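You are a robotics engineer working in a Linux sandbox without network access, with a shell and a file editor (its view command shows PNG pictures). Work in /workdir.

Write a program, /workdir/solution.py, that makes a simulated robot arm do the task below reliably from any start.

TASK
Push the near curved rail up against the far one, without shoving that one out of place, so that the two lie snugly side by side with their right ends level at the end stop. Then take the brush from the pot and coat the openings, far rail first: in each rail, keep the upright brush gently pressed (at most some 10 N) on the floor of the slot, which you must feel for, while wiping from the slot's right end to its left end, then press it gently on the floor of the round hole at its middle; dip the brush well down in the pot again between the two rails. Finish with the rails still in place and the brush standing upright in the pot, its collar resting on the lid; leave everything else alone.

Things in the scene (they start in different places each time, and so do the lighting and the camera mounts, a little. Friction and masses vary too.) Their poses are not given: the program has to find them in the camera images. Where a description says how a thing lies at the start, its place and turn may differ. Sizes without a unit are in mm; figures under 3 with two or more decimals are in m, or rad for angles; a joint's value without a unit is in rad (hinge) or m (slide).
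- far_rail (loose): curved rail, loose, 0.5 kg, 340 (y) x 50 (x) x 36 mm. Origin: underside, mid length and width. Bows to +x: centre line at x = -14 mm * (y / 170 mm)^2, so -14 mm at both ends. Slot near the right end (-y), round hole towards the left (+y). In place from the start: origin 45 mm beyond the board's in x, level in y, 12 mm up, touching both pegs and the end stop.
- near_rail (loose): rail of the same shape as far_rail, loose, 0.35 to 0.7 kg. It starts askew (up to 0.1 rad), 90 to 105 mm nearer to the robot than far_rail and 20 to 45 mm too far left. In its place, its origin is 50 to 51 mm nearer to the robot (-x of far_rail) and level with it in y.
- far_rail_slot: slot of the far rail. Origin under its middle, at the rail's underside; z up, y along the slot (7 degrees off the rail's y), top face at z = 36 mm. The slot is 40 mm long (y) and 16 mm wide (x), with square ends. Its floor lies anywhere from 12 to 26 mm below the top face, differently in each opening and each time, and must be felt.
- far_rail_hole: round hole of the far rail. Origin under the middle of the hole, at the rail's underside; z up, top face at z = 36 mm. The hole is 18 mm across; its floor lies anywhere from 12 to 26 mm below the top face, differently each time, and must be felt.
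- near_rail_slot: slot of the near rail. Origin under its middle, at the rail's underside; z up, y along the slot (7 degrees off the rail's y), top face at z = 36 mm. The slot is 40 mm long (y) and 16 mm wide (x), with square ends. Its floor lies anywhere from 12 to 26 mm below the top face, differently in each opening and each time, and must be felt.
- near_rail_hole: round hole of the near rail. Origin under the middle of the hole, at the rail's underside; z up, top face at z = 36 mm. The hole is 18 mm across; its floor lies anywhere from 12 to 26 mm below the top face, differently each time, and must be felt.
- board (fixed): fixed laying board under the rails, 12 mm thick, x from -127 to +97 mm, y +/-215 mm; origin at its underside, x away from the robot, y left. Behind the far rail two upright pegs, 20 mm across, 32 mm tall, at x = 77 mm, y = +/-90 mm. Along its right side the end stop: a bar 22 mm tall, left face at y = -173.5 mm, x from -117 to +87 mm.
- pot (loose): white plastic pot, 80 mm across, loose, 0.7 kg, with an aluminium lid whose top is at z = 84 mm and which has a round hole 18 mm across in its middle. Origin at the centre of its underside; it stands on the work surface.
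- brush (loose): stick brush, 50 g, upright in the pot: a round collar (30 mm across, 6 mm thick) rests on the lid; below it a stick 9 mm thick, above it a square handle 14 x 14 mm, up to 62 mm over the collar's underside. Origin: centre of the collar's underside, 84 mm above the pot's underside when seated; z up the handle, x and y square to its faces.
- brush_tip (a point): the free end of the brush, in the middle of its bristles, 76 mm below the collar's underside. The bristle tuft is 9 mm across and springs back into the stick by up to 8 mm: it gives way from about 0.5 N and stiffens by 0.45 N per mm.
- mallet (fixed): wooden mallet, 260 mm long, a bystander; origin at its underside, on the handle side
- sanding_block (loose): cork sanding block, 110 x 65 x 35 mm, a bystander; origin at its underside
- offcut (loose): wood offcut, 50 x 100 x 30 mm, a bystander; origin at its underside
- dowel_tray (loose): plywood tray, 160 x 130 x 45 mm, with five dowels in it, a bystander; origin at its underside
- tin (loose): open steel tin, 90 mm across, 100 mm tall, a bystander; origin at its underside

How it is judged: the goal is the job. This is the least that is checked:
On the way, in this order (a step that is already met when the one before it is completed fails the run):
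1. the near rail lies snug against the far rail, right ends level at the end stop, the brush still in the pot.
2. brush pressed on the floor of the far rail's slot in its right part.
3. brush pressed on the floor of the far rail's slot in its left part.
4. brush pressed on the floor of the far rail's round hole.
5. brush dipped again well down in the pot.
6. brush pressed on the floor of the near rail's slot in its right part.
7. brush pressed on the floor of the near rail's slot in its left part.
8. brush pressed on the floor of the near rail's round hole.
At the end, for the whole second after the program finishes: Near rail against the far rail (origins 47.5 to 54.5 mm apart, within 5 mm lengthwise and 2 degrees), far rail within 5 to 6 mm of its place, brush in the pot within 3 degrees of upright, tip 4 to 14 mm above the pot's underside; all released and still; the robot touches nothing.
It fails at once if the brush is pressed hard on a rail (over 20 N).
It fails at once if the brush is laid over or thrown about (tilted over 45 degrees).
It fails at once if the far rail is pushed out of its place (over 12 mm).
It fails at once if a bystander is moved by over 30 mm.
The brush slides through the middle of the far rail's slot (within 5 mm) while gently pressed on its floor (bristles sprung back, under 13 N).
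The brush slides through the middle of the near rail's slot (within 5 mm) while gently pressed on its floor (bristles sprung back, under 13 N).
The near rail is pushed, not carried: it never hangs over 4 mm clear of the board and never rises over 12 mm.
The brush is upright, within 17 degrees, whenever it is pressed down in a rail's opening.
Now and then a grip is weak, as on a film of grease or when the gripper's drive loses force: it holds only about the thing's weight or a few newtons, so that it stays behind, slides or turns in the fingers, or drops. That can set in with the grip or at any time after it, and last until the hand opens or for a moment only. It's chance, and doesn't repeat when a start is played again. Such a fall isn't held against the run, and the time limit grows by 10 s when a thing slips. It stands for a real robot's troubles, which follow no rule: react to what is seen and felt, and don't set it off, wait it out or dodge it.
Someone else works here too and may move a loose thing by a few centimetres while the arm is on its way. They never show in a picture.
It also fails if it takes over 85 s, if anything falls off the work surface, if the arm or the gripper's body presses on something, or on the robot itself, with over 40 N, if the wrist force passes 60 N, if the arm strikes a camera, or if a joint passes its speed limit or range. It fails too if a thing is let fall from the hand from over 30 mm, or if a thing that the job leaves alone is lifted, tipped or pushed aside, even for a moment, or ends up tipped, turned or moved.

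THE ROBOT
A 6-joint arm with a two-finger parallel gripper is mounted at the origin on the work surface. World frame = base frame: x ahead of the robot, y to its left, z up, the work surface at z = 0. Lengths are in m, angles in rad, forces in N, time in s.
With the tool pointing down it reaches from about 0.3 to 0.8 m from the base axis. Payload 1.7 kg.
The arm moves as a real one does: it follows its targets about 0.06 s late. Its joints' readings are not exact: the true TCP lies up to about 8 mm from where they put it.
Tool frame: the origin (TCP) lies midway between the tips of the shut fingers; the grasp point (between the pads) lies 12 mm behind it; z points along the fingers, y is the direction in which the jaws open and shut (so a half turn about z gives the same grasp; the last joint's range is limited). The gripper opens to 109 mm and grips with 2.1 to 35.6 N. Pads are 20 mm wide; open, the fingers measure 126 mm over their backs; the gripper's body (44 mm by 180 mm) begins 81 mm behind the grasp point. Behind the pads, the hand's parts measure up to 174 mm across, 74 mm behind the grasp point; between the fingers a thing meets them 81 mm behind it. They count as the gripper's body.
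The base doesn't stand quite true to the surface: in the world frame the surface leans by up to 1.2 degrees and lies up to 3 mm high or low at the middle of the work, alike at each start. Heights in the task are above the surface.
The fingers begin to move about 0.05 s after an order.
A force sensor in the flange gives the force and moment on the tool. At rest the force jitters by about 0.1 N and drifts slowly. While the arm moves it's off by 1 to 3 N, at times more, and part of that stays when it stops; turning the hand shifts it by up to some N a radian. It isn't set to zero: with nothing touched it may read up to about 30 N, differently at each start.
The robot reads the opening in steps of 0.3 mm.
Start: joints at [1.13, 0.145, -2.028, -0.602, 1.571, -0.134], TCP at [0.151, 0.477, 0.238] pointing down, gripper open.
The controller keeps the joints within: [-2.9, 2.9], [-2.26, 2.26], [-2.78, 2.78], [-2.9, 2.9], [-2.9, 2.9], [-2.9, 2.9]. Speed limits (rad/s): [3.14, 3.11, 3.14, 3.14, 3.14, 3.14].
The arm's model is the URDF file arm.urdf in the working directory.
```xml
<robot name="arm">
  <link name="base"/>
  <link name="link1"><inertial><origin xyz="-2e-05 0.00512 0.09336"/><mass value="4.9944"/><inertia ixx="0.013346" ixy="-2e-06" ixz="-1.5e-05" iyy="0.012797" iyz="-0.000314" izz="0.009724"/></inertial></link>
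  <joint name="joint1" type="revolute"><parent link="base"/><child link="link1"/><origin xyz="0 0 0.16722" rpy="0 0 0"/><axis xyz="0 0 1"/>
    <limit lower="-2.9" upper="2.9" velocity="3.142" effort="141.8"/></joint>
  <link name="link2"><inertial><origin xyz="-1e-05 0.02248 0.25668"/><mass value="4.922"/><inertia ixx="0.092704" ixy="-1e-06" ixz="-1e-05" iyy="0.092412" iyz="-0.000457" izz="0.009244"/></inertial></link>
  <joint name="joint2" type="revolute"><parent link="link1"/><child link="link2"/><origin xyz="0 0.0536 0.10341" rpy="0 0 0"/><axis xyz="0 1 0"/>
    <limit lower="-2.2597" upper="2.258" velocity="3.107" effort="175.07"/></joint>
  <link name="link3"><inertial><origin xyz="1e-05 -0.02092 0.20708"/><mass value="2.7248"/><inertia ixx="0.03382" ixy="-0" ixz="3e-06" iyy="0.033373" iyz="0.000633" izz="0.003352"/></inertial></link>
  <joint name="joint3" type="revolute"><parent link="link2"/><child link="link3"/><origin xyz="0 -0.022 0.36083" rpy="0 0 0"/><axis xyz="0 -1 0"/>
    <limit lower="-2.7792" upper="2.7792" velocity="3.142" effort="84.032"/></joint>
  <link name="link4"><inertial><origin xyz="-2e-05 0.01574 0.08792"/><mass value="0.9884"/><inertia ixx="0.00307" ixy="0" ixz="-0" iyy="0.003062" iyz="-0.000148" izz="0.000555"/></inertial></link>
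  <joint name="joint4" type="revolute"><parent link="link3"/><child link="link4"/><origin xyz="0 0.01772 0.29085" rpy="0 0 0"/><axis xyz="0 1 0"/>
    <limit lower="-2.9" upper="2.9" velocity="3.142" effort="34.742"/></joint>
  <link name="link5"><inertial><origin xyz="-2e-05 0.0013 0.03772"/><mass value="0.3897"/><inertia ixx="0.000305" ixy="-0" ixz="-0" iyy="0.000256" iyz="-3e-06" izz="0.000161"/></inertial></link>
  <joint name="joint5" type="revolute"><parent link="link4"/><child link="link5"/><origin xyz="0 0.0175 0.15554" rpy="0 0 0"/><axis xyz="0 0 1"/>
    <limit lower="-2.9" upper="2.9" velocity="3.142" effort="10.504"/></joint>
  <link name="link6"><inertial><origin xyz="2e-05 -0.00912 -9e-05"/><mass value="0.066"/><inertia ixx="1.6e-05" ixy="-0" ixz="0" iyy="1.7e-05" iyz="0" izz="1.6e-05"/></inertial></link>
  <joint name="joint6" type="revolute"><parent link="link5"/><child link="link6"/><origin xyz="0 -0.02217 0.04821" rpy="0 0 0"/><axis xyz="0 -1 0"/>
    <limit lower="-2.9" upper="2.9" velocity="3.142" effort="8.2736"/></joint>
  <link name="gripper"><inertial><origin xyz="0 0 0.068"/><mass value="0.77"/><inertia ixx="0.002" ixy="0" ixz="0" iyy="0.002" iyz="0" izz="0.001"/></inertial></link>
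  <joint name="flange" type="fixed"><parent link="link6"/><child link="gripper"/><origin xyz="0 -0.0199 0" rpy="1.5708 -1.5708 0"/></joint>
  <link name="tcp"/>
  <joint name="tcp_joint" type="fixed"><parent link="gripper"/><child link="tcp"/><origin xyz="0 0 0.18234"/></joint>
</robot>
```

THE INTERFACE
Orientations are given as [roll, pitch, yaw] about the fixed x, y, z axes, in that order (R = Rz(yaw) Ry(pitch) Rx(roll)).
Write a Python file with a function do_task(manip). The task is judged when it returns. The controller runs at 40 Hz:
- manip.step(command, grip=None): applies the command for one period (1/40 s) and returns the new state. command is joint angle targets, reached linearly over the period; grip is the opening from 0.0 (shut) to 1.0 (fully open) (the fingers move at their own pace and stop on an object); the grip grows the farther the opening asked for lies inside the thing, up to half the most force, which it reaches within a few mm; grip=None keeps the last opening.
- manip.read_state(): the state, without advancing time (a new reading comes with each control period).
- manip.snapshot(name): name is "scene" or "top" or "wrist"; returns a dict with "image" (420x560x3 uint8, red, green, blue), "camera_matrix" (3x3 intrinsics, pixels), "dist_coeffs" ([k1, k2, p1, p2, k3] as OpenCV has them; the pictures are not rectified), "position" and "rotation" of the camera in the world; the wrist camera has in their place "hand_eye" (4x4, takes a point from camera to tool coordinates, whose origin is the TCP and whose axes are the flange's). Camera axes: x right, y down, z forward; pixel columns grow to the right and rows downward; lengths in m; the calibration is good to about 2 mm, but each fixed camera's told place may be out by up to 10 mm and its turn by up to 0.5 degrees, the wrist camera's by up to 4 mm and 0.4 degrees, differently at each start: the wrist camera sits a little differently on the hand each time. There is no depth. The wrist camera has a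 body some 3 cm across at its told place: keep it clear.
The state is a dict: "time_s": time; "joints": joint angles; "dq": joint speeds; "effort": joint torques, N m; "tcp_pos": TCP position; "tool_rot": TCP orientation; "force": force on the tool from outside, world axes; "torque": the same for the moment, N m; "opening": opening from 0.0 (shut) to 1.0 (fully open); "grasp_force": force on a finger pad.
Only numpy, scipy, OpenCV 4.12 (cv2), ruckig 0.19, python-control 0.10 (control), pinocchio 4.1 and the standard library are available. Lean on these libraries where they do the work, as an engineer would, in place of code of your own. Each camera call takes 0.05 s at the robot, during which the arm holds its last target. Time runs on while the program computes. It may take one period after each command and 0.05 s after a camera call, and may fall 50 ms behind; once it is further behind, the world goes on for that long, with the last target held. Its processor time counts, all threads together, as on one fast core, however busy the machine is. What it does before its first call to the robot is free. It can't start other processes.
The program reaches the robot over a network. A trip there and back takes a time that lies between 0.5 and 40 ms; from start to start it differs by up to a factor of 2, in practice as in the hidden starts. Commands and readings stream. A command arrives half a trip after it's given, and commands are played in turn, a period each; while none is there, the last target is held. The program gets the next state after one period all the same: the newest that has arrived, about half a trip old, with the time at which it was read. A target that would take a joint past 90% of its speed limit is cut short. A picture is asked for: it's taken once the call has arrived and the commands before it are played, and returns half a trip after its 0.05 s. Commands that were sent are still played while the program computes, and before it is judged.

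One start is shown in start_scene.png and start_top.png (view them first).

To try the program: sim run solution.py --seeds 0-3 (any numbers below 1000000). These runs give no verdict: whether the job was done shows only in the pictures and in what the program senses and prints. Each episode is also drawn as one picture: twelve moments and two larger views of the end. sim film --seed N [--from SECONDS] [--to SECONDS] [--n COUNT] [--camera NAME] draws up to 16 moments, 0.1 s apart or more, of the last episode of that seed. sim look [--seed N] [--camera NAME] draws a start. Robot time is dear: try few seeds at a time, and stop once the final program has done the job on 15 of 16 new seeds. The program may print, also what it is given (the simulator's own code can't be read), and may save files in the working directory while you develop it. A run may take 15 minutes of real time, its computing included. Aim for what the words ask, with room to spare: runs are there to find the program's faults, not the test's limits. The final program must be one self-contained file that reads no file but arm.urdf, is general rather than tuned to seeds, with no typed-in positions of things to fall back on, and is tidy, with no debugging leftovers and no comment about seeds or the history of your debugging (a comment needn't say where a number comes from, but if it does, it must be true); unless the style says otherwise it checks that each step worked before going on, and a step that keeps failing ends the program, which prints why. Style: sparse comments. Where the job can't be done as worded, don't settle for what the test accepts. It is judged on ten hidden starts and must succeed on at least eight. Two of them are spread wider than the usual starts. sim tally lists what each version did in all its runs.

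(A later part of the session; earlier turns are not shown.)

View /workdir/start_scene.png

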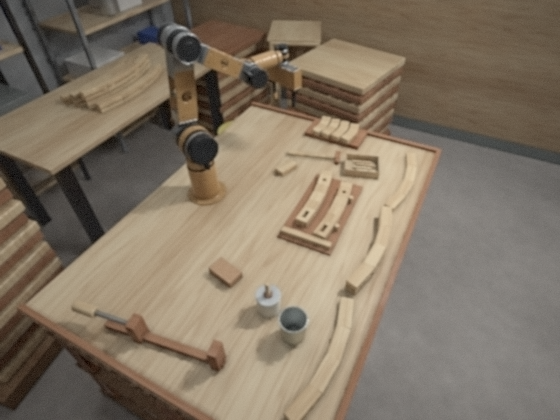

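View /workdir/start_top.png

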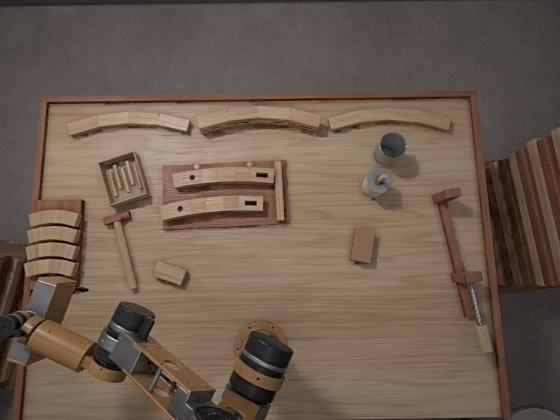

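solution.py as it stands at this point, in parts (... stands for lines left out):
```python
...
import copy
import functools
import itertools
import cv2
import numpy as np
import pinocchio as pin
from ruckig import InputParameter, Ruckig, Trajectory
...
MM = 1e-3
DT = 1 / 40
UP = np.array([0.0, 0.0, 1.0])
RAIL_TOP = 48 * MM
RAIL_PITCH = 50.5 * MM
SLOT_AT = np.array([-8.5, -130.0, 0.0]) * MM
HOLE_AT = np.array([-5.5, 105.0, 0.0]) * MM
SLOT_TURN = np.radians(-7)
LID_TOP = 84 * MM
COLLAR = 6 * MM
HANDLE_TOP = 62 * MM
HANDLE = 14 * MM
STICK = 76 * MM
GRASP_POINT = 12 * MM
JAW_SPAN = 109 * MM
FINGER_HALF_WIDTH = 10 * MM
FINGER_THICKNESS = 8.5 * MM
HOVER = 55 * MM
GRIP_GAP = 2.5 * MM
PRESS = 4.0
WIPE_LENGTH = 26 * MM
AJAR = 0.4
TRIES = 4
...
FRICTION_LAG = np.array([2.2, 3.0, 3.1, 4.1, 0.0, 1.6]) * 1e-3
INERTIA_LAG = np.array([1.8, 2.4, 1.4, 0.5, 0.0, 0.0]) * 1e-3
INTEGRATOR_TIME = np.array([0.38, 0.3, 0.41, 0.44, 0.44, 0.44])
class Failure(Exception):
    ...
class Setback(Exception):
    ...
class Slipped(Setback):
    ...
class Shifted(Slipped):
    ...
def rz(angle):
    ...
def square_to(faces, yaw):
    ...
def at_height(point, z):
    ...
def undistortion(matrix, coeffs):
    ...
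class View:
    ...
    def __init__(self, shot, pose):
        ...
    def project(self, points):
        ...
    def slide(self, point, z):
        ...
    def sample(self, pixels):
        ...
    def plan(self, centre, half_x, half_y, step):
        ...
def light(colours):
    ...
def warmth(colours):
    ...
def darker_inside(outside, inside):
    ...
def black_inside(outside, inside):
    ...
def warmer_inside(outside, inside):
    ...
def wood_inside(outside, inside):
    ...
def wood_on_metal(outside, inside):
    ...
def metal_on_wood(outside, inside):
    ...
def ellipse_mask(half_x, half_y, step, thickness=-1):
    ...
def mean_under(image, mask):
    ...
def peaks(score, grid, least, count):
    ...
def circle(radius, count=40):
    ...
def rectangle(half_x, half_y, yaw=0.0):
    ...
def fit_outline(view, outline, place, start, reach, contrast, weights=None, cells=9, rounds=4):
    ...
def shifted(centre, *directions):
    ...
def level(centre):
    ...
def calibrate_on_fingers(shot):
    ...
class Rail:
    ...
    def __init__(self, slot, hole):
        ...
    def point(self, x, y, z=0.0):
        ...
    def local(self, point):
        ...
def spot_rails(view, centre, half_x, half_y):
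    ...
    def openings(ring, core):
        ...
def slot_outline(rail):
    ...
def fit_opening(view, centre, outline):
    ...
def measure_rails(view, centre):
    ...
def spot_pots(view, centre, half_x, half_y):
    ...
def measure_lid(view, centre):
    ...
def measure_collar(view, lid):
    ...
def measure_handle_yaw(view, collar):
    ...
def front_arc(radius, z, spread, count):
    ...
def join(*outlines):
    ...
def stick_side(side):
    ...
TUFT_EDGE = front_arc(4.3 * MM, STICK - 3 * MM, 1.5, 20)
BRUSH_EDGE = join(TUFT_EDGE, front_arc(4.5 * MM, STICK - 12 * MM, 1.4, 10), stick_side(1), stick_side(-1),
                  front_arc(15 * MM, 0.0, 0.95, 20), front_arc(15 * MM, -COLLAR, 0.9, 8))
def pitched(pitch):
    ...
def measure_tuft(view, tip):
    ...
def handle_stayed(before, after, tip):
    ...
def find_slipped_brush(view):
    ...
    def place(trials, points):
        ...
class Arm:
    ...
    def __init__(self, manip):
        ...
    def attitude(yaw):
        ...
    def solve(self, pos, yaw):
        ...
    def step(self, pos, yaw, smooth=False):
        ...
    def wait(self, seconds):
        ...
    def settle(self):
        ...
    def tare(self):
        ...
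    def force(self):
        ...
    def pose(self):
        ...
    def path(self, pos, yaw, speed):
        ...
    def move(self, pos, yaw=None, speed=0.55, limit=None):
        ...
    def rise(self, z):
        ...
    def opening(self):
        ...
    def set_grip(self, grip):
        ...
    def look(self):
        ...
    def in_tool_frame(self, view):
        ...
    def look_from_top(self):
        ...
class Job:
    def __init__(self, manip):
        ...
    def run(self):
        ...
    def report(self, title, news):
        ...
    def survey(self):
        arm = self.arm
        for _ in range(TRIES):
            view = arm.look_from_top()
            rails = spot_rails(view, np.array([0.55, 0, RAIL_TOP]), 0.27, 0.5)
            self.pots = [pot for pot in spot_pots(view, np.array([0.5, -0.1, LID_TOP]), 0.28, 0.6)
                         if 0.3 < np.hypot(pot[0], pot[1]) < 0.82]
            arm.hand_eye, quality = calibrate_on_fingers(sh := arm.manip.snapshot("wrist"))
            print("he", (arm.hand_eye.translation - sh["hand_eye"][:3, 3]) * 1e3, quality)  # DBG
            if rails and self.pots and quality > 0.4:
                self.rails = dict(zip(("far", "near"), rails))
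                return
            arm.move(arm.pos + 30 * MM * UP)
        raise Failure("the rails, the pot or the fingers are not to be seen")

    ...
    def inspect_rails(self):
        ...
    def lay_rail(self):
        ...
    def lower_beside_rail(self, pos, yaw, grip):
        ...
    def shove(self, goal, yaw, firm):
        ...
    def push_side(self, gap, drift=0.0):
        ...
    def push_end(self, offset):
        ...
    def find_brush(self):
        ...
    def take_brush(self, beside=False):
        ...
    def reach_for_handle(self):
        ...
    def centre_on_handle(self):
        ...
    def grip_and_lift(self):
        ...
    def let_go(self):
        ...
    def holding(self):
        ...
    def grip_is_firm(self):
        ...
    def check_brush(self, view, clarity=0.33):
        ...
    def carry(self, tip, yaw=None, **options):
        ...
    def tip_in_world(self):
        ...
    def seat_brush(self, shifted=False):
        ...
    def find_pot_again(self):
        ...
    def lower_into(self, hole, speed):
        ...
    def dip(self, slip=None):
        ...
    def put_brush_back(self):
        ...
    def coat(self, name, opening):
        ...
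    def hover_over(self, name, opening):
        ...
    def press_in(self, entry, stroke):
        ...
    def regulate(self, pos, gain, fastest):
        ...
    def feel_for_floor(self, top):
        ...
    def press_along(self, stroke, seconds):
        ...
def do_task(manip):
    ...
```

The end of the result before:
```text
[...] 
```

```bash
cd /workdir; cp solution.py solution_dbg.py; sed -i '/# DBG/d; s/calibrate_on_fingers(sh := /calibrate_on_fingers(/' solution.py; python -m pyflakes solution.py 2>&1 | head; awk 'length>120' solution.py; cat solution.py | sed -n 1,420p
```

```bash
cd /workdir; sleep 1; sed -n '421,$p' solution.py
```

```text
"""Lay the near rail against the far one, then coat both rails' openings with the brush."""
import copy
import functools
import itertools

import cv2
import numpy as np
import pinocchio as pin
from ruckig import InputParameter, Ruckig, Trajectory

cv2.setNumThreads(1)

MM = 1e-3
DT = 1 / 40
UP = np.array([0.0, 0.0, 1.0])

RAIL_TOP = 48 * MM
RAIL_PITCH = 50.5 * MM
SLOT_AT = np.array([-8.5, -130.0, 0.0]) * MM
HOLE_AT = np.array([-5.5, 105.0, 0.0]) * MM
SLOT_TURN = np.radians(-7)
LID_TOP = 84 * MM
COLLAR = 6 * MM
HANDLE_TOP = 62 * MM
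HANDLE = 14 * MM
STICK = 76 * MM
GRASP_POINT = 12 * MM
JAW_SPAN = 109 * MM
FINGER_HALF_WIDTH = 10 * MM
FINGER_THICKNESS = 8.5 * MM

HOVER = 55 * MM
GRIP_GAP = 2.5 * MM
PRESS = 4.0
WIPE_LENGTH = 26 * MM
AJAR = 0.4
TRIES = 4

# Each joint's friction (rad) and inertia (s^2) over its servo's stiffness, and its integrator's time (s).
FRICTION_LAG = np.array([2.2, 3.0, 3.1, 4.1, 0.0, 1.6]) * 1e-3
INERTIA_LAG = np.array([1.8, 2.4, 1.4, 0.5, 0.0, 0.0]) * 1e-3
INTEGRATOR_TIME = np.array([0.38, 0.3, 0.41, 0.44, 0.44, 0.44])


class Failure(Exception):
    """The job cannot go on."""


class Setback(Exception):
    """A step did not work and may be tried again."""


class Slipped(Setback):
    """The brush has to be gripped afresh."""


class Shifted(Slipped):
    """The brush's place in the fingers is no longer known."""


def rz(angle):
    return pin.rpy.rpyToMatrix(0.0, 0.0, float(angle))


def square_to(faces, yaw):
    """The yaw nearest the given one that is square to the faces."""
    return yaw + (faces - yaw + np.pi / 4) % (np.pi / 2) - np.pi / 4


def at_height(point, z):
    return np.array([point[0], point[1], z])


# ---------------------------------------------------------------- pictures

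@functools.cache
def undistortion(matrix, coeffs):
    told = np.reshape(matrix, (3, 3))
    wider = told + [[0, 0, 30], [0, 0, 20], [0, 0, 0]]
    return wider, cv2.initUndistortRectifyMap(told, np.array(coeffs), None, wider, (620, 460), cv2.CV_16SC2)


class View:
    """An undistorted picture and the pose of the camera that took it."""

    def __init__(self, shot, pose):
        self.K, maps = undistortion(tuple(np.ravel(shot["camera_matrix"])), tuple(np.ravel(shot["dist_coeffs"])))
        self.image = cv2.remap(shot["image"], *maps, cv2.INTER_LINEAR, borderMode=cv2.BORDER_REPLICATE)
        self.pose = pose

    def project(self, points):
        h = (points - self.pose.translation) @ (self.pose.rotation @ self.K.T)
        return h[..., :2] / h[..., 2:]

    def slide(self, point, z):
        """The point at height z on the line of sight through the given one."""
        eye = self.pose.translation
        return eye + (point - eye) * (z - eye[2]) / (point[2] - eye[2])

    def sample(self, pixels):
        return cv2.remap(self.image, pixels.astype(np.float32), None, cv2.INTER_LINEAR,
                         borderMode=cv2.BORDER_REPLICATE).astype(np.float32)

    def plan(self, centre, half_x, half_y, step):
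        """A level grid of points round the centre, and the colours seen there."""
        x, y = np.meshgrid(np.arange(-half_x, half_x, step), np.arange(-half_y, half_y, step), indexing="ij")
        grid = centre + np.dstack([x, y, 0 * x])
        return grid, self.sample(self.project(grid))


def light(colours):
    return np.log(colours[..., 1] + 8)


def warmth(colours):
    return np.log((colours[..., 0] + 8) / (colours[..., 2] + 8))


def darker_inside(outside, inside):
    return np.tanh(3 * (outside[..., 1] - inside[..., 1]) / (outside[..., 1] + 30))


def black_inside(outside, inside):
    return np.tanh(3 * (outside[..., 0] - inside[..., 0]) / (outside[..., 0] + 30)) * (inside[..., 0] < 90)


def warmer_inside(outside, inside):
    return np.tanh(6 * (warmth(inside) - warmth(outside)))


def wood_inside(outside, inside):
    return np.maximum(darker_inside(outside, inside), warmer_inside(outside, inside))


def wood_on_metal(outside, inside):
    any_step = np.tanh(6 * np.abs(outside - inside).sum(-1) / (outside + inside + 20).sum(-1))
    return (2 * warmer_inside(outside, inside) + any_step) / 3


def metal_on_wood(outside, inside):
    return wood_on_metal(inside, outside)


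def ellipse_mask(half_x, half_y, step, thickness=-1):
    rows, cols = round(half_x / step), round(half_y / step)
    mask = np.zeros((2 * rows + 1, 2 * cols + 1), np.uint8)
    return cv2.ellipse(mask, (cols, rows), (cols, rows), 0, 0, 360, 1, thickness)


def mean_under(image, mask):
    return cv2.filter2D(image, -1, mask.astype(np.float32) / mask.sum())


def peaks(score, grid, least, count):
    rows, cols = np.nonzero((score >= cv2.dilate(score, np.ones((15, 15)))) & (score > least))
    order = np.argsort(-score[rows, cols])[:count]
    return [(score[r, c], grid[r, c]) for r, c in zip(rows[order], cols[order])]


def circle(radius, count=40):
    angles = np.linspace(0, 2 * np.pi, count, endpoint=False)
    normals = np.c_[np.cos(angles), np.sin(angles), 0 * angles]
    return radius * normals, normals


def rectangle(half_x, half_y, yaw=0.0):
    points, normals = [], []
    for turn, (out, along) in enumerate([(half_x, half_y), (half_y, half_x)] * 2):
        run = np.linspace(-1, 1, round(along / MM)) * (along - MM)
        frame = rz(yaw + turn * np.pi / 2)
        points.append(np.c_[0 * run + out, run, 0 * run] @ frame.T)
        normals.append(np.tile(frame[:, 0], (len(run), 1)))
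    return np.vstack(points), np.vstack(normals)


def fit_outline(view, outline, place, start, reach, contrast, weights=None, cells=9, rounds=4):
    """Coarse-to-fine grid search for the parameters that lay an outline on the picture's edges.

    place(parameters, points) poses the outline once for each row of parameters.
    Returns the best parameters and the mean contrast across the outline, at most 1.
    """
    points, normals = outline
    best, reach = np.array(start, float), np.array(reach, float)
    for _ in range(rounds):
        axes = np.meshgrid(*[np.linspace(-r, r, cells) for r in reach])
        trials = best + np.stack(axes, -1).reshape(-1, len(best))
        pixels = view.project(place(trials, points))
        across = view.project(place(trials, points + 0.2 * MM * normals)) - pixels
        across /= np.hypot(across[..., :1], across[..., 1:])
        spacing = np.abs(pixels[0] - pixels[1]).mean() + np.abs(pixels[0] - pixels[cells]).mean()
        across *= max(1.0, 0.8 * spacing)
        scores = np.average(contrast(view.sample(pixels + across), view.sample(pixels - across)), 1, weights)
        best = trials[scores.argmax()]
        reach, cells = reach * 2 / (cells - 1), 5
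    return best, scores.max()


def shifted(centre, *directions):
    return lambda trials, points: centre + points + (trials @ np.array(directions))[:, None]


def level(centre):
    return shifted(centre, [1, 0, 0], [0, 1, 0])


# ---------------------------------------------------------------- finding things

def calibrate_on_fingers(shot):
    """The wrist camera's pose on the hand, shifted so that the open fingers' tips fall where they are seen."""
    told = pin.SE3(np.array(shot["hand_eye"], float))
    back = JAW_SPAN / 2 + FINGER_THICKNESS
    edge = [([FINGER_HALF_WIDTH, side * (back - d), 0], [0, 0, 1])
            for side in (-1, 1) for d in np.linspace(0.5, 4.5, 10) * MM]
    edge += [([FINGER_HALF_WIDTH, side * back, -d], [1, side, 0])
             for side in (-1, 1) for d in np.linspace(1, 16, 10) * MM]
    outline = tuple(np.array(part, float) for part in zip(*edge))
    shift, quality = fit_outline(View(shot, told), outline, shifted(0, *told.rotation.T), [0, 0, 0], [6 * MM] * 3,
                                 black_inside, cells=13, rounds=5)
    return pin.SE3(told.rotation, told.translation - told.rotation @ shift), quality


class Rail:
    """A rail's pose at its top face, from the middles of its two openings."""

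    def __init__(self, slot, hole):
        self.slot, self.hole = slot, hole
        seen, own = hole - slot, HOLE_AT - SLOT_AT
        self.scale = np.linalg.norm(seen) / np.linalg.norm(own)
        self.yaw = np.arctan2(-seen[0], seen[1]) - np.arctan2(-own[0], own[1])
        self.origin = (slot + hole - rz(self.yaw) @ (HOLE_AT + SLOT_AT)) / 2

    def point(self, x, y, z=0.0):
        return self.origin + rz(self.yaw) @ [x, y, z]

    def local(self, point):
        return rz(-self.yaw) @ (point - self.origin)


def spot_rails(view, centre, half_x, half_y):
    """Rough (far, near) rails: two pairs of dark openings, each ringed by bright wood."""
    step = 2 * MM
    grid, colours = view.plan(centre, half_x, half_y, step)
    image = cv2.GaussianBlur(light(colours), (3, 3), 0)

    def openings(ring, core):
        score = cv2.erode(image, ellipse_mask(*ring, step, 1)) - mean_under(image, ellipse_mask(*core, step))
        return peaks(score, grid, 0.15, 10)

    slots = openings((17 * MM, 30 * MM), (4 * MM, 12 * MM))
    holes = openings((16 * MM, 16 * MM), (4 * MM, 4 * MM))
    rails = [(a + b, Rail(slot, hole)) for (a, slot), (b, hole) in itertools.product(slots, holes)]
    rails = [(score, rail) for score, rail in rails if abs(rail.scale - 1) < 0.07 and abs(rail.yaw) < 0.7]
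    pairs = [(a + b, far, near) for (a, far), (b, near) in itertools.permutations(rails, 2)
             if all(-0.2 < gap[0] < -0.035 and abs(gap[1]) < 0.12
                    for gap in (near.slot - far.slot, near.hole - far.hole))]
    return max(pairs, key=lambda pair: pair[0])[1:] if pairs else None


def slot_outline(rail):
    return rectangle(8 * MM, 20 * MM, rail.yaw + SLOT_TURN)


def fit_opening(view, centre, outline):
    points, normals = outline
    # The rim on the camera's side hides its wall and is sharp; a lit wall blurs the other side.
    sight = view.pose.translation - centre - points
    weights = np.clip(1 + 8 * (normals * sight).sum(1) / sight[:, 2], 0.3, 1)
    shift, quality = fit_outline(view, outline, level(centre), [0, 0], [7 * MM] * 2, darker_inside, weights, 15)
    return centre + [*shift, 0], quality


def measure_rails(view, centre):
    """Exact (far, near) rails; their height follows from the distance between slot and hole."""
    rails = spot_rails(view, centre, 0.16, 0.24)
    if rails is None:
        return None
    for _ in range(2):
        fits = [(fit_opening(view, rail.slot, slot_outline(rail)), fit_opening(view, rail.hole, circle(9 * MM)))
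                for rail in rails]
        scale = np.mean([Rail(slot, hole).scale for (slot, _), (hole, _) in fits])
        eye = view.pose.translation[2]
        z = eye - (eye - rails[0].origin[2]) / scale
        rails = [Rail(view.slide(slot, z), view.slide(hole, z)) for (slot, _), (hole, _) in fits]
    return rails if min(quality for pair in fits for _, quality in pair) > 0.3 else None


def spot_pots(view, centre, half_x, half_y):
    """Rough places of the lid, likeliest first: a bright, colourless disc on warm wood, darker in the middle."""
    step = 2 * MM
    grid, colours = view.plan(centre, half_x, half_y, step)
    warm, bright = warmth(colours), light(colours)
    core, lid, around = (ellipse_mask(r * MM, r * MM, step, t) for r, t in ((6, -1), (30, 5), (56, 1)))
    greyness = mean_under(warm, around) - mean_under(warm, lid)
    lightness = np.minimum(mean_under(bright, lid) - mean_under(bright, around), 0.0)
    middle = np.minimum(mean_under(bright, lid) - mean_under(bright, core), 0.3)
    return [point for _, point in peaks(greyness + 0.5 * lightness + 0.3 * middle, grid, 0.1, 3)]


def measure_lid(view, centre):
    """The middle of the lid's top; its height follows from its size."""
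    for rough in spot_pots(view, centre, 0.14, 0.16):
        sight = (view.pose.translation - rough) / (view.pose.translation - rough)[2]
        place = shifted(rough, [1, 0, 0], [0, 1, 0], sight)
        shift, quality = fit_outline(view, circle(40 * MM, 60), place, [0, 0, 0], [10 * MM, 10 * MM, 16 * MM],
                                     metal_on_wood, rounds=5)
        lid = place(shift[None], np.zeros((1, 3)))[0, 0]
        if quality > 0.3:
            return lid
    return None


def measure_collar(view, lid):
    """The middle of the collar's top, for a brush seated on the lid."""
    top = lid + COLLAR * UP
    points, normals = circle(15 * MM)
    points[(normals * (view.pose.translation - top - points)).sum(1) > 0, 2] = -COLLAR
    shift, quality = fit_outline(view, (points, normals), level(top), [0, 0], [7 * MM] * 2, wood_on_metal)
    return top + [*shift, 0] if quality > 0.3 else None


def measure_handle_yaw(view, collar):
    """The handle's yaw, up to quarter turns, from the edges and the grain at its top."""
    grid, colours = view.plan(collar + (HANDLE_TOP - COLLAR) * UP, 12 * MM, 12 * MM, 0.3 * MM)
    image = cv2.GaussianBlur(light(colours), (0, 0), 1.0)
    slope = cv2.Scharr(image, -1, 0, 1) + 1j * cv2.Scharr(image, -1, 1, 0)
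    wood = (np.linalg.norm(grid - grid.mean((0, 1)), axis=2) < 11 * MM) * np.clip(5 * warmth(colours), 0, 1)
    weights = wood * np.minimum(np.abs(slope), np.percentile(np.abs(slope), 85))
    return np.angle((weights * np.exp(4j * np.angle(slope))).sum()) / 4


# The held brush is described in tool axes, from its collar's underside; the camera sees its +x side.

def front_arc(radius, z, spread, count):
    angles = np.linspace(-spread, spread, count)
    normals = np.c_[np.cos(angles), np.sin(angles), 0 * angles]
    return radius * normals + z * UP, normals


def join(*outlines):
    return tuple(np.vstack(parts) for parts in zip(*outlines))


def stick_side(side):
    normals = np.tile([0.0, side, 0.0], (6, 1))
    return 4.5 * MM * normals + np.outer(STICK - np.linspace(3, 28, 6) * MM, UP), normals


TUFT_EDGE = front_arc(4.3 * MM, STICK - 3 * MM, 1.5, 20)
BRUSH_EDGE = join(TUFT_EDGE, front_arc(4.5 * MM, STICK - 12 * MM, 1.4, 10), stick_side(1), stick_side(-1),
                  front_arc(15 * MM, 0.0, 0.95, 20), front_arc(15 * MM, -COLLAR, 0.9, 8))


def pitched(pitch):
    return pin.rpy.rpyToMatrix(0.0, float(pitch), 0.0)


def measure_tuft(view, tip):
    """How far the tuft is seen from where it is expected, and how clearly."""
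    shift, quality = fit_outline(view, TUFT_EDGE, level(tip - STICK * UP), [0, 0], [7 * MM, 2.5 * MM],
                                 darker_inside, cells=13)
    return np.array([*shift, 0]), quality


def handle_stayed(before, after, tip):
    """Whether the handle's top is in the same place in two pictures."""
    u, v = before.project(tip - (STICK + HANDLE_TOP) * UP).round().astype(int)
    a, b = (cv2.Sobel(cv2.GaussianBlur(view.image[..., 1], (5, 5), 0), cv2.CV_32F, 0, 1) for view in (before, after))
    match = cv2.matchTemplate(b[v - 60:v + 36, u - 12:u + 12], a[v - 32:v + 26, u - 12:u + 12], cv2.TM_CCOEFF_NORMED)
    return abs(match.argmax() - 28) <= 3 and match.max() > 0.3


def find_slipped_brush(view):
    """The tip and pitch of a brush that has slid or turned between the pads, or None."""

    def place(trials, points):
        aside, drop, pitch = trials.T[..., None]
        x, z = points[:, 0], points[:, 2] + drop + GRASP_POINT
        return np.dstack([x * np.cos(pitch) + z * np.sin(pitch), points[:, 1] + aside,
                          z * np.cos(pitch) - x * np.sin(pitch) - GRASP_POINT])

    fits = [fit_outline(view, BRUSH_EDGE, place, [0, drop * MM, pitch], [1 * MM, 8 * MM, 0.08], wood_inside,
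                        cells=7, rounds=3) for drop in (14, 30, 46) for pitch in (-0.24, -0.08, 0.08, 0.24)]
    best, quality = max(fits, key=lambda fit: fit[1])
    return (place(best[None], STICK * UP[None])[0, 0], best[2]) if quality > 0.25 else None


# ---------------------------------------------------------------- the arm

class Arm:
    """Moves the downward-pointing tool in x, y, z and yaw."""

    def __init__(self, manip):
        self.model = pin.buildModelFromUrdf("arm.urdf")
        self.data = self.model.createData()
        self.tcp = self.model.getFrameId("tcp")
        self.manip = manip
        self.state = manip.read_state()
        self.q = np.array(self.state["joints"])
        self.pos, self.yaw = np.array(self.state["tcp_pos"]), self.state["tool_rot"][2]
        self.grip = 1.0
        self.stride, self.heading, self.absorbed = np.zeros((3, 6))
        self.forces = [np.array(self.state["force"])]
        self.bias = self.forces[0]
        self.hand_eye = None

    @staticmethod
    def attitude(yaw):
        return pin.rpy.rpyToMatrix(np.pi, 0.0, float(yaw))

    def solve(self, pos, yaw):
        q, rotation = self.q, self.attitude(yaw)
        for _ in range(8):
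            pin.framesForwardKinematics(self.model, self.data, q)
            pose = self.data.oMf[self.tcp]
            error = np.r_[pos - pose.translation, pin.log3(rotation @ pose.rotation.T)]
            if np.abs(error).max() < 1e-6:
                return q
            jacobian = pin.computeFrameJacobian(self.model, self.data, q, self.tcp, pin.LOCAL_WORLD_ALIGNED)
            q = q + np.linalg.solve(jacobian, error)
        raise Failure("a target is out of the arm's reach")
```

```text

    def step(self, pos, yaw, smooth=False):
        q = self.solve(pos, yaw)
        stride = q - self.q
        # The target leads by what friction and inertia would make the joint lag, until the servo has wound up.
        self.heading = np.clip(self.heading + stride / 1.5e-4, -1, 1)
        lag = FRICTION_LAG * self.heading + smooth * INERTIA_LAG * np.clip((stride - self.stride) / DT**2, -6, 6)
        self.absorbed += (lag - self.absorbed) * DT / INTEGRATOR_TIME
        self.q, self.stride, self.pos, self.yaw = q, stride * smooth, np.array(pos), yaw
        self.state = self.manip.step(q + lag - self.absorbed, self.grip)
        self.forces = self.forces[-9:] + [np.array(self.state["force"])]

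    def wait(self, seconds):
        for _ in range(round(seconds / DT)):
            self.step(self.pos, self.yaw)

    def settle(self):
        """Wait until the tool is over its target, and take the force there as zero."""
        self.wait(0.1)
        for _ in range(round(0.4 / DT)):
            if np.linalg.norm((self.state["tcp_pos"] - self.pos)[:2]) < 1 * MM:
                break
            self.wait(DT)
        self.tare()

    def tare(self):
        self.bias = np.mean(self.forces, 0)

    def force(self):
        return np.mean(self.forces[-2:], 0) - self.bias

    def pose(self):
        return pin.SE3(pin.rpy.rpyToMatrix(np.array(self.state["tool_rot"])), np.array(self.state["tcp_pos"]))

    def path(self, pos, yaw, speed):
        """The poses, one per period, of a straight move from rest to rest."""
        start = np.r_[self.pos, self.yaw]
        change = np.r_[pos, yaw] - start
        length = max(np.linalg.norm(change[:3]), 0.4 * abs(change[3]), 1e-6)
        request, trajectory = InputParameter(1), Trajectory(1)
        request.target_position = [length]
        request.max_velocity, request.max_acceleration = [speed], [1.4]
        request.max_jerk = [np.clip(100 * length, 3.0, 9.0)]
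        Ruckig(1).calculate(request, trajectory)
        for time in np.arange(DT, trajectory.duration + DT, DT):
            pose = start + change * trajectory.at_time(min(time, trajectory.duration))[0][0] / length
            yield pose[:3], pose[3]

    def move(self, pos, yaw=None, speed=0.55, limit=None):
        """Move in a straight line. False if stopped by a force over the limit, acting against the move."""
        direction = (pos - self.pos) / max(np.linalg.norm(pos - self.pos), 1e-9)
        for pose in self.path(pos, self.yaw if yaw is None else yaw, speed):
            self.step(*pose, smooth=True)
            if limit and -self.force() @ direction > limit:
                self.step(self.pos + direction * min(0.0, (self.state["tcp_pos"] - self.pos) @ direction), self.yaw)
                return False
        return True

    def rise(self, z):
        if self.pos[2] < z:
            self.move(at_height(self.pos, z))

    def opening(self):
        return self.state["opening"] * JAW_SPAN

    def set_grip(self, grip):
        """Order an opening and wait until the fingers are there or have stopped on something."""
        self.grip = grip
        for _ in range(round(1.0 / DT)):
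            if abs(self.state["opening"] - grip) < 0.02 or (grip == 0 and self.state["grasp_force"] > 15):
                return
            self.wait(DT)

    def look(self):
        self.wait(0.2)
        shot = self.manip.snapshot("wrist")
        self.state = self.manip.read_state()
        return View(shot, self.pose() * self.hand_eye)

    def in_tool_frame(self, view):
        view = copy.copy(view)
        view.pose = self.hand_eye
        return view

    def look_from_top(self):
        shot = self.manip.snapshot("top")
        return View(shot, pin.SE3(pin.rpy.rpyToMatrix(np.array(shot["rotation"])), np.array(shot["position"])))


# ---------------------------------------------------------------- the job

class Job:
    def __init__(self, manip):
        self.arm = Arm(manip)
        self.rails = {}
        self.pots = []
        self.lid = None
        self.tip, self.pitch = None, 0.0  # of the held brush, in tool axes
        self.tip_seen = False

    def run(self):
        self.survey()
        self.lay_rail()
        self.take_brush()
        for name in ("far", "near"):
            for opening in ("slot", "hole"):
                self.coat(name, opening)
            if name == "far":
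                self.dip()
        self.put_brush_back()
        self.lay_rail()

    def report(self, title, news):
        print(f"{self.arm.state['time_s']:.1f} s, {title}: {news}.")

    def survey(self):
        arm = self.arm
        for _ in range(TRIES):
            view = arm.look_from_top()
            rails = spot_rails(view, np.array([0.55, 0, RAIL_TOP]), 0.27, 0.5)
            self.pots = [pot for pot in spot_pots(view, np.array([0.5, -0.1, LID_TOP]), 0.28, 0.6)
                         if 0.3 < np.hypot(pot[0], pot[1]) < 0.82]
            arm.hand_eye, quality = calibrate_on_fingers(arm.manip.snapshot("wrist"))
            if rails and self.pots and quality > 0.4:
                self.rails = dict(zip(("far", "near"), rails))
                return
            arm.move(arm.pos + 30 * MM * UP)
        raise Failure("the rails, the pot or the fingers are not to be seen")

    # ------------------------------------------------------------ rails

    def inspect_rails(self):
        """The near rail's gap, lengthwise offset and turn from its place."""
        arm = self.arm
        middle, yaw = (self.rails["far"].origin + self.rails["near"].origin) / 2, self.rails["far"].yaw
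        arm.rise(middle[2] + 20 * MM)
        for attempt in range(TRIES):
            arm.move(middle + rz(yaw) @ [-45 * MM - attempt * 15 * MM, -12 * MM, 0.145 + 0.04 * attempt], yaw)
            rails = measure_rails(arm.look(), middle)
            if rails:
                far, near = self.rails["far"], self.rails["near"] = rails
                x, y, _ = far.local(near.origin)
                return -x - RAIL_PITCH, y, near.yaw - far.yaw
        raise Failure("the wrist camera does not find the rails")

    def lay_rail(self):
        for _ in range(2 * TRIES):
            gap, offset, askew = self.inspect_rails()
            if gap < 1.8 * MM and abs(offset) < 2.5 * MM and abs(askew) < 0.015:
                self.report("the near rail lies in place", f"{(gap + RAIL_PITCH) / MM:.1f} mm from the far one, "
                            f"{offset / MM:.1f} mm out of level, {np.degrees(askew):.1f} degrees askew")
                return
            if offset < 2.5 * MM:
                self.push_side(0.0)
            elif gap > 22 * MM or abs(askew) > 0.06:
                # Out of level, the bows would meet at one end and lever the far rail off its pegs.
                self.push_side(4 * MM + 0.15 * offset, min(0.35 * gap, offset - 5 * MM))
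            elif self.push_end(offset):
                self.push_side(0.0)
        raise Failure("the near rail does not come to lie against the far one")

    def lower_beside_rail(self, pos, yaw, grip):
        arm = self.arm
        clear = self.rails["near"].origin[2] + 15 * MM
        arm.rise(clear)
        arm.grip = grip
        arm.move(at_height(pos, clear), yaw)
        arm.set_grip(grip)
        arm.settle()
        return arm.move(pos, speed=0.06, limit=6)

    def shove(self, goal, yaw, firm):
        """Push to the goal; if firm, creep on until the rail stops. True if it was felt to stop."""
        arm = self.arm
        direction = (goal - arm.pos) / np.linalg.norm(goal - arm.pos)
        free = arm.move(goal - firm * 3 * MM * direction, yaw, 0.055, limit=12)
        if free and firm:
            free = arm.move(goal + 8 * MM * direction, speed=0.012, limit=10)
        stopped = not free and np.linalg.norm(goal - arm.pos) < 8 * MM
        arm.move(arm.pos - 5 * MM * direction)
        return stopped

    def push_side(self, gap, drift=0.0):
        """Push the near rail's hollow side with both open fingers, up to the given gap."""
        far, near = self.rails["far"], self.rails["near"]
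        behind, depth = -26.7 * MM - FINGER_HALF_WIDTH, -16 * MM
        if self.lower_beside_rail(near.point(behind - 10 * MM, 0, depth), near.yaw, 1.0):
            along = far.local(near.point(behind, 0))[1] - max(drift, 0.0)
            self.shove(far.point(behind - RAIL_PITCH - gap, along, depth), far.yaw, firm=gap == 0)

    def push_end(self, offset):
        """Push the near rail's left end with the shut fingers until its right end meets the stop."""
        far, near = self.rails["far"], self.rails["near"]
        line, end, depth, bevel = -5 * MM, 171.5 * MM + FINGER_THICKNESS, -15 * MM, 0.15
        if not self.lower_beside_rail(near.point(line, end + 6 * MM, depth), near.yaw + bevel, 0.0):
            return False
        travel = rz(far.yaw) @ [0, -offset, 0]
        self.rails["near"] = Rail(near.slot + travel, near.hole + travel)
        return self.shove(near.point(line, end, depth) + travel, None, firm=True)

    # ------------------------------------------------------------ the brush in the pot

    def find_brush(self):
        """Look straight down on the pot; returns the collar's top and the handle's yaw."""
        arm = self.arm
        for height, guess in itertools.product((0.11, 0.14), self.pots):
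            yaw = np.arctan2(guess[1], guess[0]) / 2
            for _ in range(3):
                arm.rise(guess[2] + HANDLE_TOP + 20 * MM)
                arm.move(guess + rz(yaw) @ [-45 * MM, 0, height], yaw)
                view = arm.look()
                lid = measure_lid(view, guess)
                if lid is None:
                    break
                if np.linalg.norm((lid - guess)[:2]) < 20 * MM:
                    collar = measure_collar(view, lid)
                    if collar is not None:
                        self.lid, self.pots = lid, [lid]
                        return collar, measure_handle_yaw(view, collar)
                guess = lid
        raise Failure("the brush is not to be seen in the pot")

    def take_brush(self, beside=False):
        """Grip the seated brush and lift it out. The open fingers may be beside its handle already."""
        for _ in range(2 * TRIES):
            try:
                if not (beside and self.centre_on_handle()):
                    self.reach_for_handle()
                return self.grip_and_lift()
            except Setback as setback:
                self.report("taking the brush", setback)
                held = isinstance(setback, Slipped) and self.holding()
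                if held and self.tip is not None:
                    self.seat_brush(isinstance(setback, Shifted))
                self.let_go()
                beside = held
        raise Failure("taking the brush keeps failing")

    def reach_for_handle(self):
        arm = self.arm
        arm.grip = AJAR
        collar, turn = self.find_brush()
        arm.move(collar + 72 * MM * UP, square_to(turn, arm.yaw))
        view = arm.look()
        collar = measure_collar(view, at_height(collar, self.lid[2]))
        if collar is None:
            raise Setback("the brush is no longer where it was")
        yaw = square_to(measure_handle_yaw(view, collar), arm.yaw)
        if abs(yaw - arm.yaw) > 0.12:
            arm.move(arm.pos, yaw)
        arm.tare()
        # The fingertips feel for the lid, to grip just above the collar, which then backs them up in pressing.
        if not arm.move(collar, speed=0.1, limit=7) and arm.pos[2] > collar[2] + 5 * MM:
            raise Setback("the fingers met something above the lid")
        if arm.move(collar - 18 * MM * UP, speed=0.012, limit=4):
            raise Setback("the fingers did not meet the lid")
        self.lid[2] = arm.state["tcp_pos"][2]
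        arm.move(at_height(collar, self.lid[2] + COLLAR + GRIP_GAP))

    def centre_on_handle(self):
        collar = measure_collar(self.arm.look(), self.lid)
        return collar is not None and self.arm.move(collar + GRIP_GAP * UP, speed=0.05, limit=7)

    def grip_and_lift(self):
        arm = self.arm
        arm.set_grip(0.0)
        before = arm.in_tool_frame(arm.look())
        if abs(arm.opening() - HANDLE) > 1.8 * MM:
            raise Setback("the handle is not square between the fingers")
        if not self.grip_is_firm():
            raise Slipped("the grip is weak")
        self.tip, self.pitch, self.tip_seen = (arm.state["tcp_pos"][2] - self.lid[2] + STICK) * UP, 0.0, False
        self.carry(self.lid + HOVER * UP, speed=0.25)
        view = arm.look()
        if not handle_stayed(before, arm.in_tool_frame(view), self.tip):
            raise Shifted("the brush slid as it was lifted")
        try:
            self.check_brush(view)
        except Slipped:
            # The grey tuft may merely fade against the lid; it is looked at again over the rail.
            if not self.grip_is_firm():
                raise

    def let_go(self):
        self.tip = None
        self.arm.set_grip(AJAR)

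    def holding(self):
        return self.arm.opening() > 8 * MM

    def grip_is_firm(self):
        return abs(self.arm.opening() - HANDLE) < 1.8 * MM and self.arm.state["grasp_force"] > 15

    def check_brush(self, view, clarity=0.33):
        """Note where the tip is; raise Slipped unless the brush sits in the fingers as it did."""
        if not self.holding():
            raise Slipped("the brush has left the fingers")
        shift, quality = measure_tuft(self.arm.in_tool_frame(view), self.tip)
        stayed = quality > clarity and abs(shift[0]) < (1.6 if self.tip_seen else 4.0) * MM
        if stayed:
            self.tip, self.tip_seen = self.tip + shift, True
        if not self.grip_is_firm():
            raise (Slipped if stayed else Shifted)("the grip has gone weak")
        if not stayed:
            raise Shifted("the brush has shifted in the fingers")

    def carry(self, tip, yaw=None, **options):
        yaw = self.arm.yaw if yaw is None else yaw
        return self.arm.move(tip - self.arm.attitude(yaw) @ self.tip, yaw, **options)

    def tip_in_world(self):
        return self.arm.pos + self.arm.attitude(self.arm.yaw) @ self.tip

    def seat_brush(self, shifted=False):
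        """Lower the brush into the pot until its collar meets the lid. True if it sat steady in the fingers."""
        arm, steady = self.arm, not shifted
        for aim in np.array([0, 0, -3.5, 3.5, 0]) * MM:
            # Hovering to one side shows the brush against the lid and clear of the hole, however it has slipped.
            self.carry(self.lid + rz(arm.yaw) @ [10 * MM, 18 * MM, HOVER])
            view = arm.look()
            try:
                self.check_brush(view, clarity=0.2)
            except Slipped as slip:
                self.report("over the pot", slip)
                steady, shifted = False, shifted or isinstance(slip, Shifted)
            if not self.holding():
                return False
            if shifted:
                self.tip, self.pitch = find_slipped_brush(arm.in_tool_frame(view)) or (self.tip, self.pitch)
            hole, quality = fit_opening(view, self.lid, circle(9 * MM))
            if quality < 0.55:
                self.find_pot_again()
                continue
            self.lid, self.pots = hole, [hole]
            if self.lower_into(hole + aim * rz(arm.yaw)[:, 0], 0.14 if steady else 0.08):
                return steady
            steady, shifted = False, True
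        raise Failure("the brush does not go into the pot")

    def find_pot_again(self):
        self.report("over the pot", "the hole is not where it was")
        self.carry(self.lid + rz(self.arm.yaw) @ [-45 * MM, 0, HOVER + 20 * MM])
        lid = measure_lid(self.arm.look(), self.lid)
        if lid is not None:
            self.lid = at_height(lid, self.lid[2])

    def lower_into(self, hole, speed):
        arm = self.arm
        axis = arm.attitude(arm.yaw) @ pitched(self.pitch) @ UP
        self.carry(hole - 14 * MM * axis, speed=0.2)
        arm.settle()
        if self.carry(hole + 8 * MM * axis, speed=0.04, limit=4):
            if self.carry(hole + (STICK - 5 * MM) * axis, speed=speed, limit=7):
                arm.move(arm.pos + (arm.pos[2] - hole[2] - 2 * MM) * axis, speed=0.015, limit=3.5)
        depth = hole[2] - self.tip_in_world()[2]
        if depth > STICK - 18 * MM:
            return True
        self.report("lowering the brush", "it does not go down in the pot")
        self.carry(hole - HOVER * axis, speed=0.2)
        return False

    def dip(self, slip=None):
        """Dip the brush; after a slip, stand it in the pot and grip it afresh."""
        if self.holding() and self.seat_brush(isinstance(slip, Shifted)) and not slip:
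            self.carry(self.lid + HOVER * UP, speed=0.25)
        else:
            held = self.holding()
            self.let_go()
            self.take_brush(beside=held)

    def put_brush_back(self):
        if self.holding():
            self.seat_brush()
        self.let_go()
        self.arm.rise(self.lid[2] + HANDLE_TOP + 25 * MM)
        if measure_collar(self.arm.look(), self.lid) is None:
            self.find_brush()

    # ------------------------------------------------------------ coating

    def coat(self, name, opening):
        title = f"coating the {name} rail's {opening}"
        for _ in range(TRIES):
            try:
                forces = self.press_in(*self.hover_over(name, opening))
                self.report(title, f"done with {min(forces):.1f} to {max(forces):.1f} N")
                return
            except Setback as setback:
                self.report(title, setback)
                if isinstance(setback, Slipped):
                    self.dip(setback)
        raise Failure(f"{title} keeps failing")

    def hover_over(self, name, opening):
        """Check the opening and the brush from above; returns where to enter it and the stroke to wipe."""
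        rail = self.rails[name]
        expected, yaw = getattr(rail, opening), rail.yaw + SLOT_TURN
        outline, length = (slot_outline(rail), WIPE_LENGTH) if opening == "slot" else (circle(9 * MM), 0.0)
        stroke = length * rz(yaw)[:, 1]
        self.carry(expected - stroke / 2 + HOVER * UP, yaw)
        view = self.arm.look()
        centre, quality = fit_opening(view, expected, outline)
        if quality < 0.5:
            self.inspect_rails()
            if np.linalg.norm(getattr(self.rails[name], opening) - expected) < 4 * MM:
                raise Shifted("the brush hides the opening")
            raise Setback("the rail has been moved")
        self.check_brush(view)
        return centre - stroke / 2, stroke

    def press_in(self, entry, stroke):
        self.carry(entry + 8 * MM * UP, speed=0.2)
        self.arm.settle()
        try:
            if not self.carry(entry - 8 * MM * UP, speed=0.03, limit=3.5):
                raise Shifted("the brush has met the rail's top")
            self.feel_for_floor(entry[2])
            forces = self.press_along(stroke, 1.5) if stroke.any() else []
            return forces + self.press_along(np.zeros(3), 0.3)
        finally:
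            self.carry(at_height(self.tip_in_world(), entry[2] + HOVER), speed=0.2)

    def regulate(self, pos, gain, fastest):
        """One period at the given x and y, giving way in z to keep the pressing force."""
        arm = self.arm
        speed = np.clip(gain * (arm.force()[2] - PRESS), -fastest, 0.03)
        arm.step(at_height(pos, arm.pos[2] + speed * DT), arm.yaw)
        if not self.grip_is_firm():
            raise Slipped("the grip has given way")
        if np.linalg.norm(arm.force()[:2]) > 8:
            raise Setback("the brush is caught on a wall")

    def feel_for_floor(self, top):
        arm = self.arm
        arm.tare()
        pressed = 0.0
        for _ in range(round(5.0 / DT)):
            self.regulate(arm.pos, 5.5e-3, 0.018)
            pressed += DT * (arm.force()[2] > PRESS - 0.9)
            depth = top - self.tip_in_world()[2]
            if pressed > 0.35 or depth > 44 * MM:
                break
        if pressed <= 0.35 or depth < 13 * MM:
            raise Setback("the opening's floor was not felt")

    def press_along(self, stroke, seconds):
        start, forces = self.arm.pos, []
        for phase in np.linspace(0, np.pi, round(seconds / DT)):
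            self.regulate(start + stroke * (1 - np.cos(phase)) / 2, 2e-3, 0.005)
            forces.append(self.arm.force()[2])
        if np.percentile(forces, 10) < 1.5:
            raise Setback("the brush did not stay pressed")
        return forces


def do_task(manip):
    try:
        Job(manip).run()
        print("Done.")
    except Failure as failure:
        print(f"Stopped: {failure}.")
```

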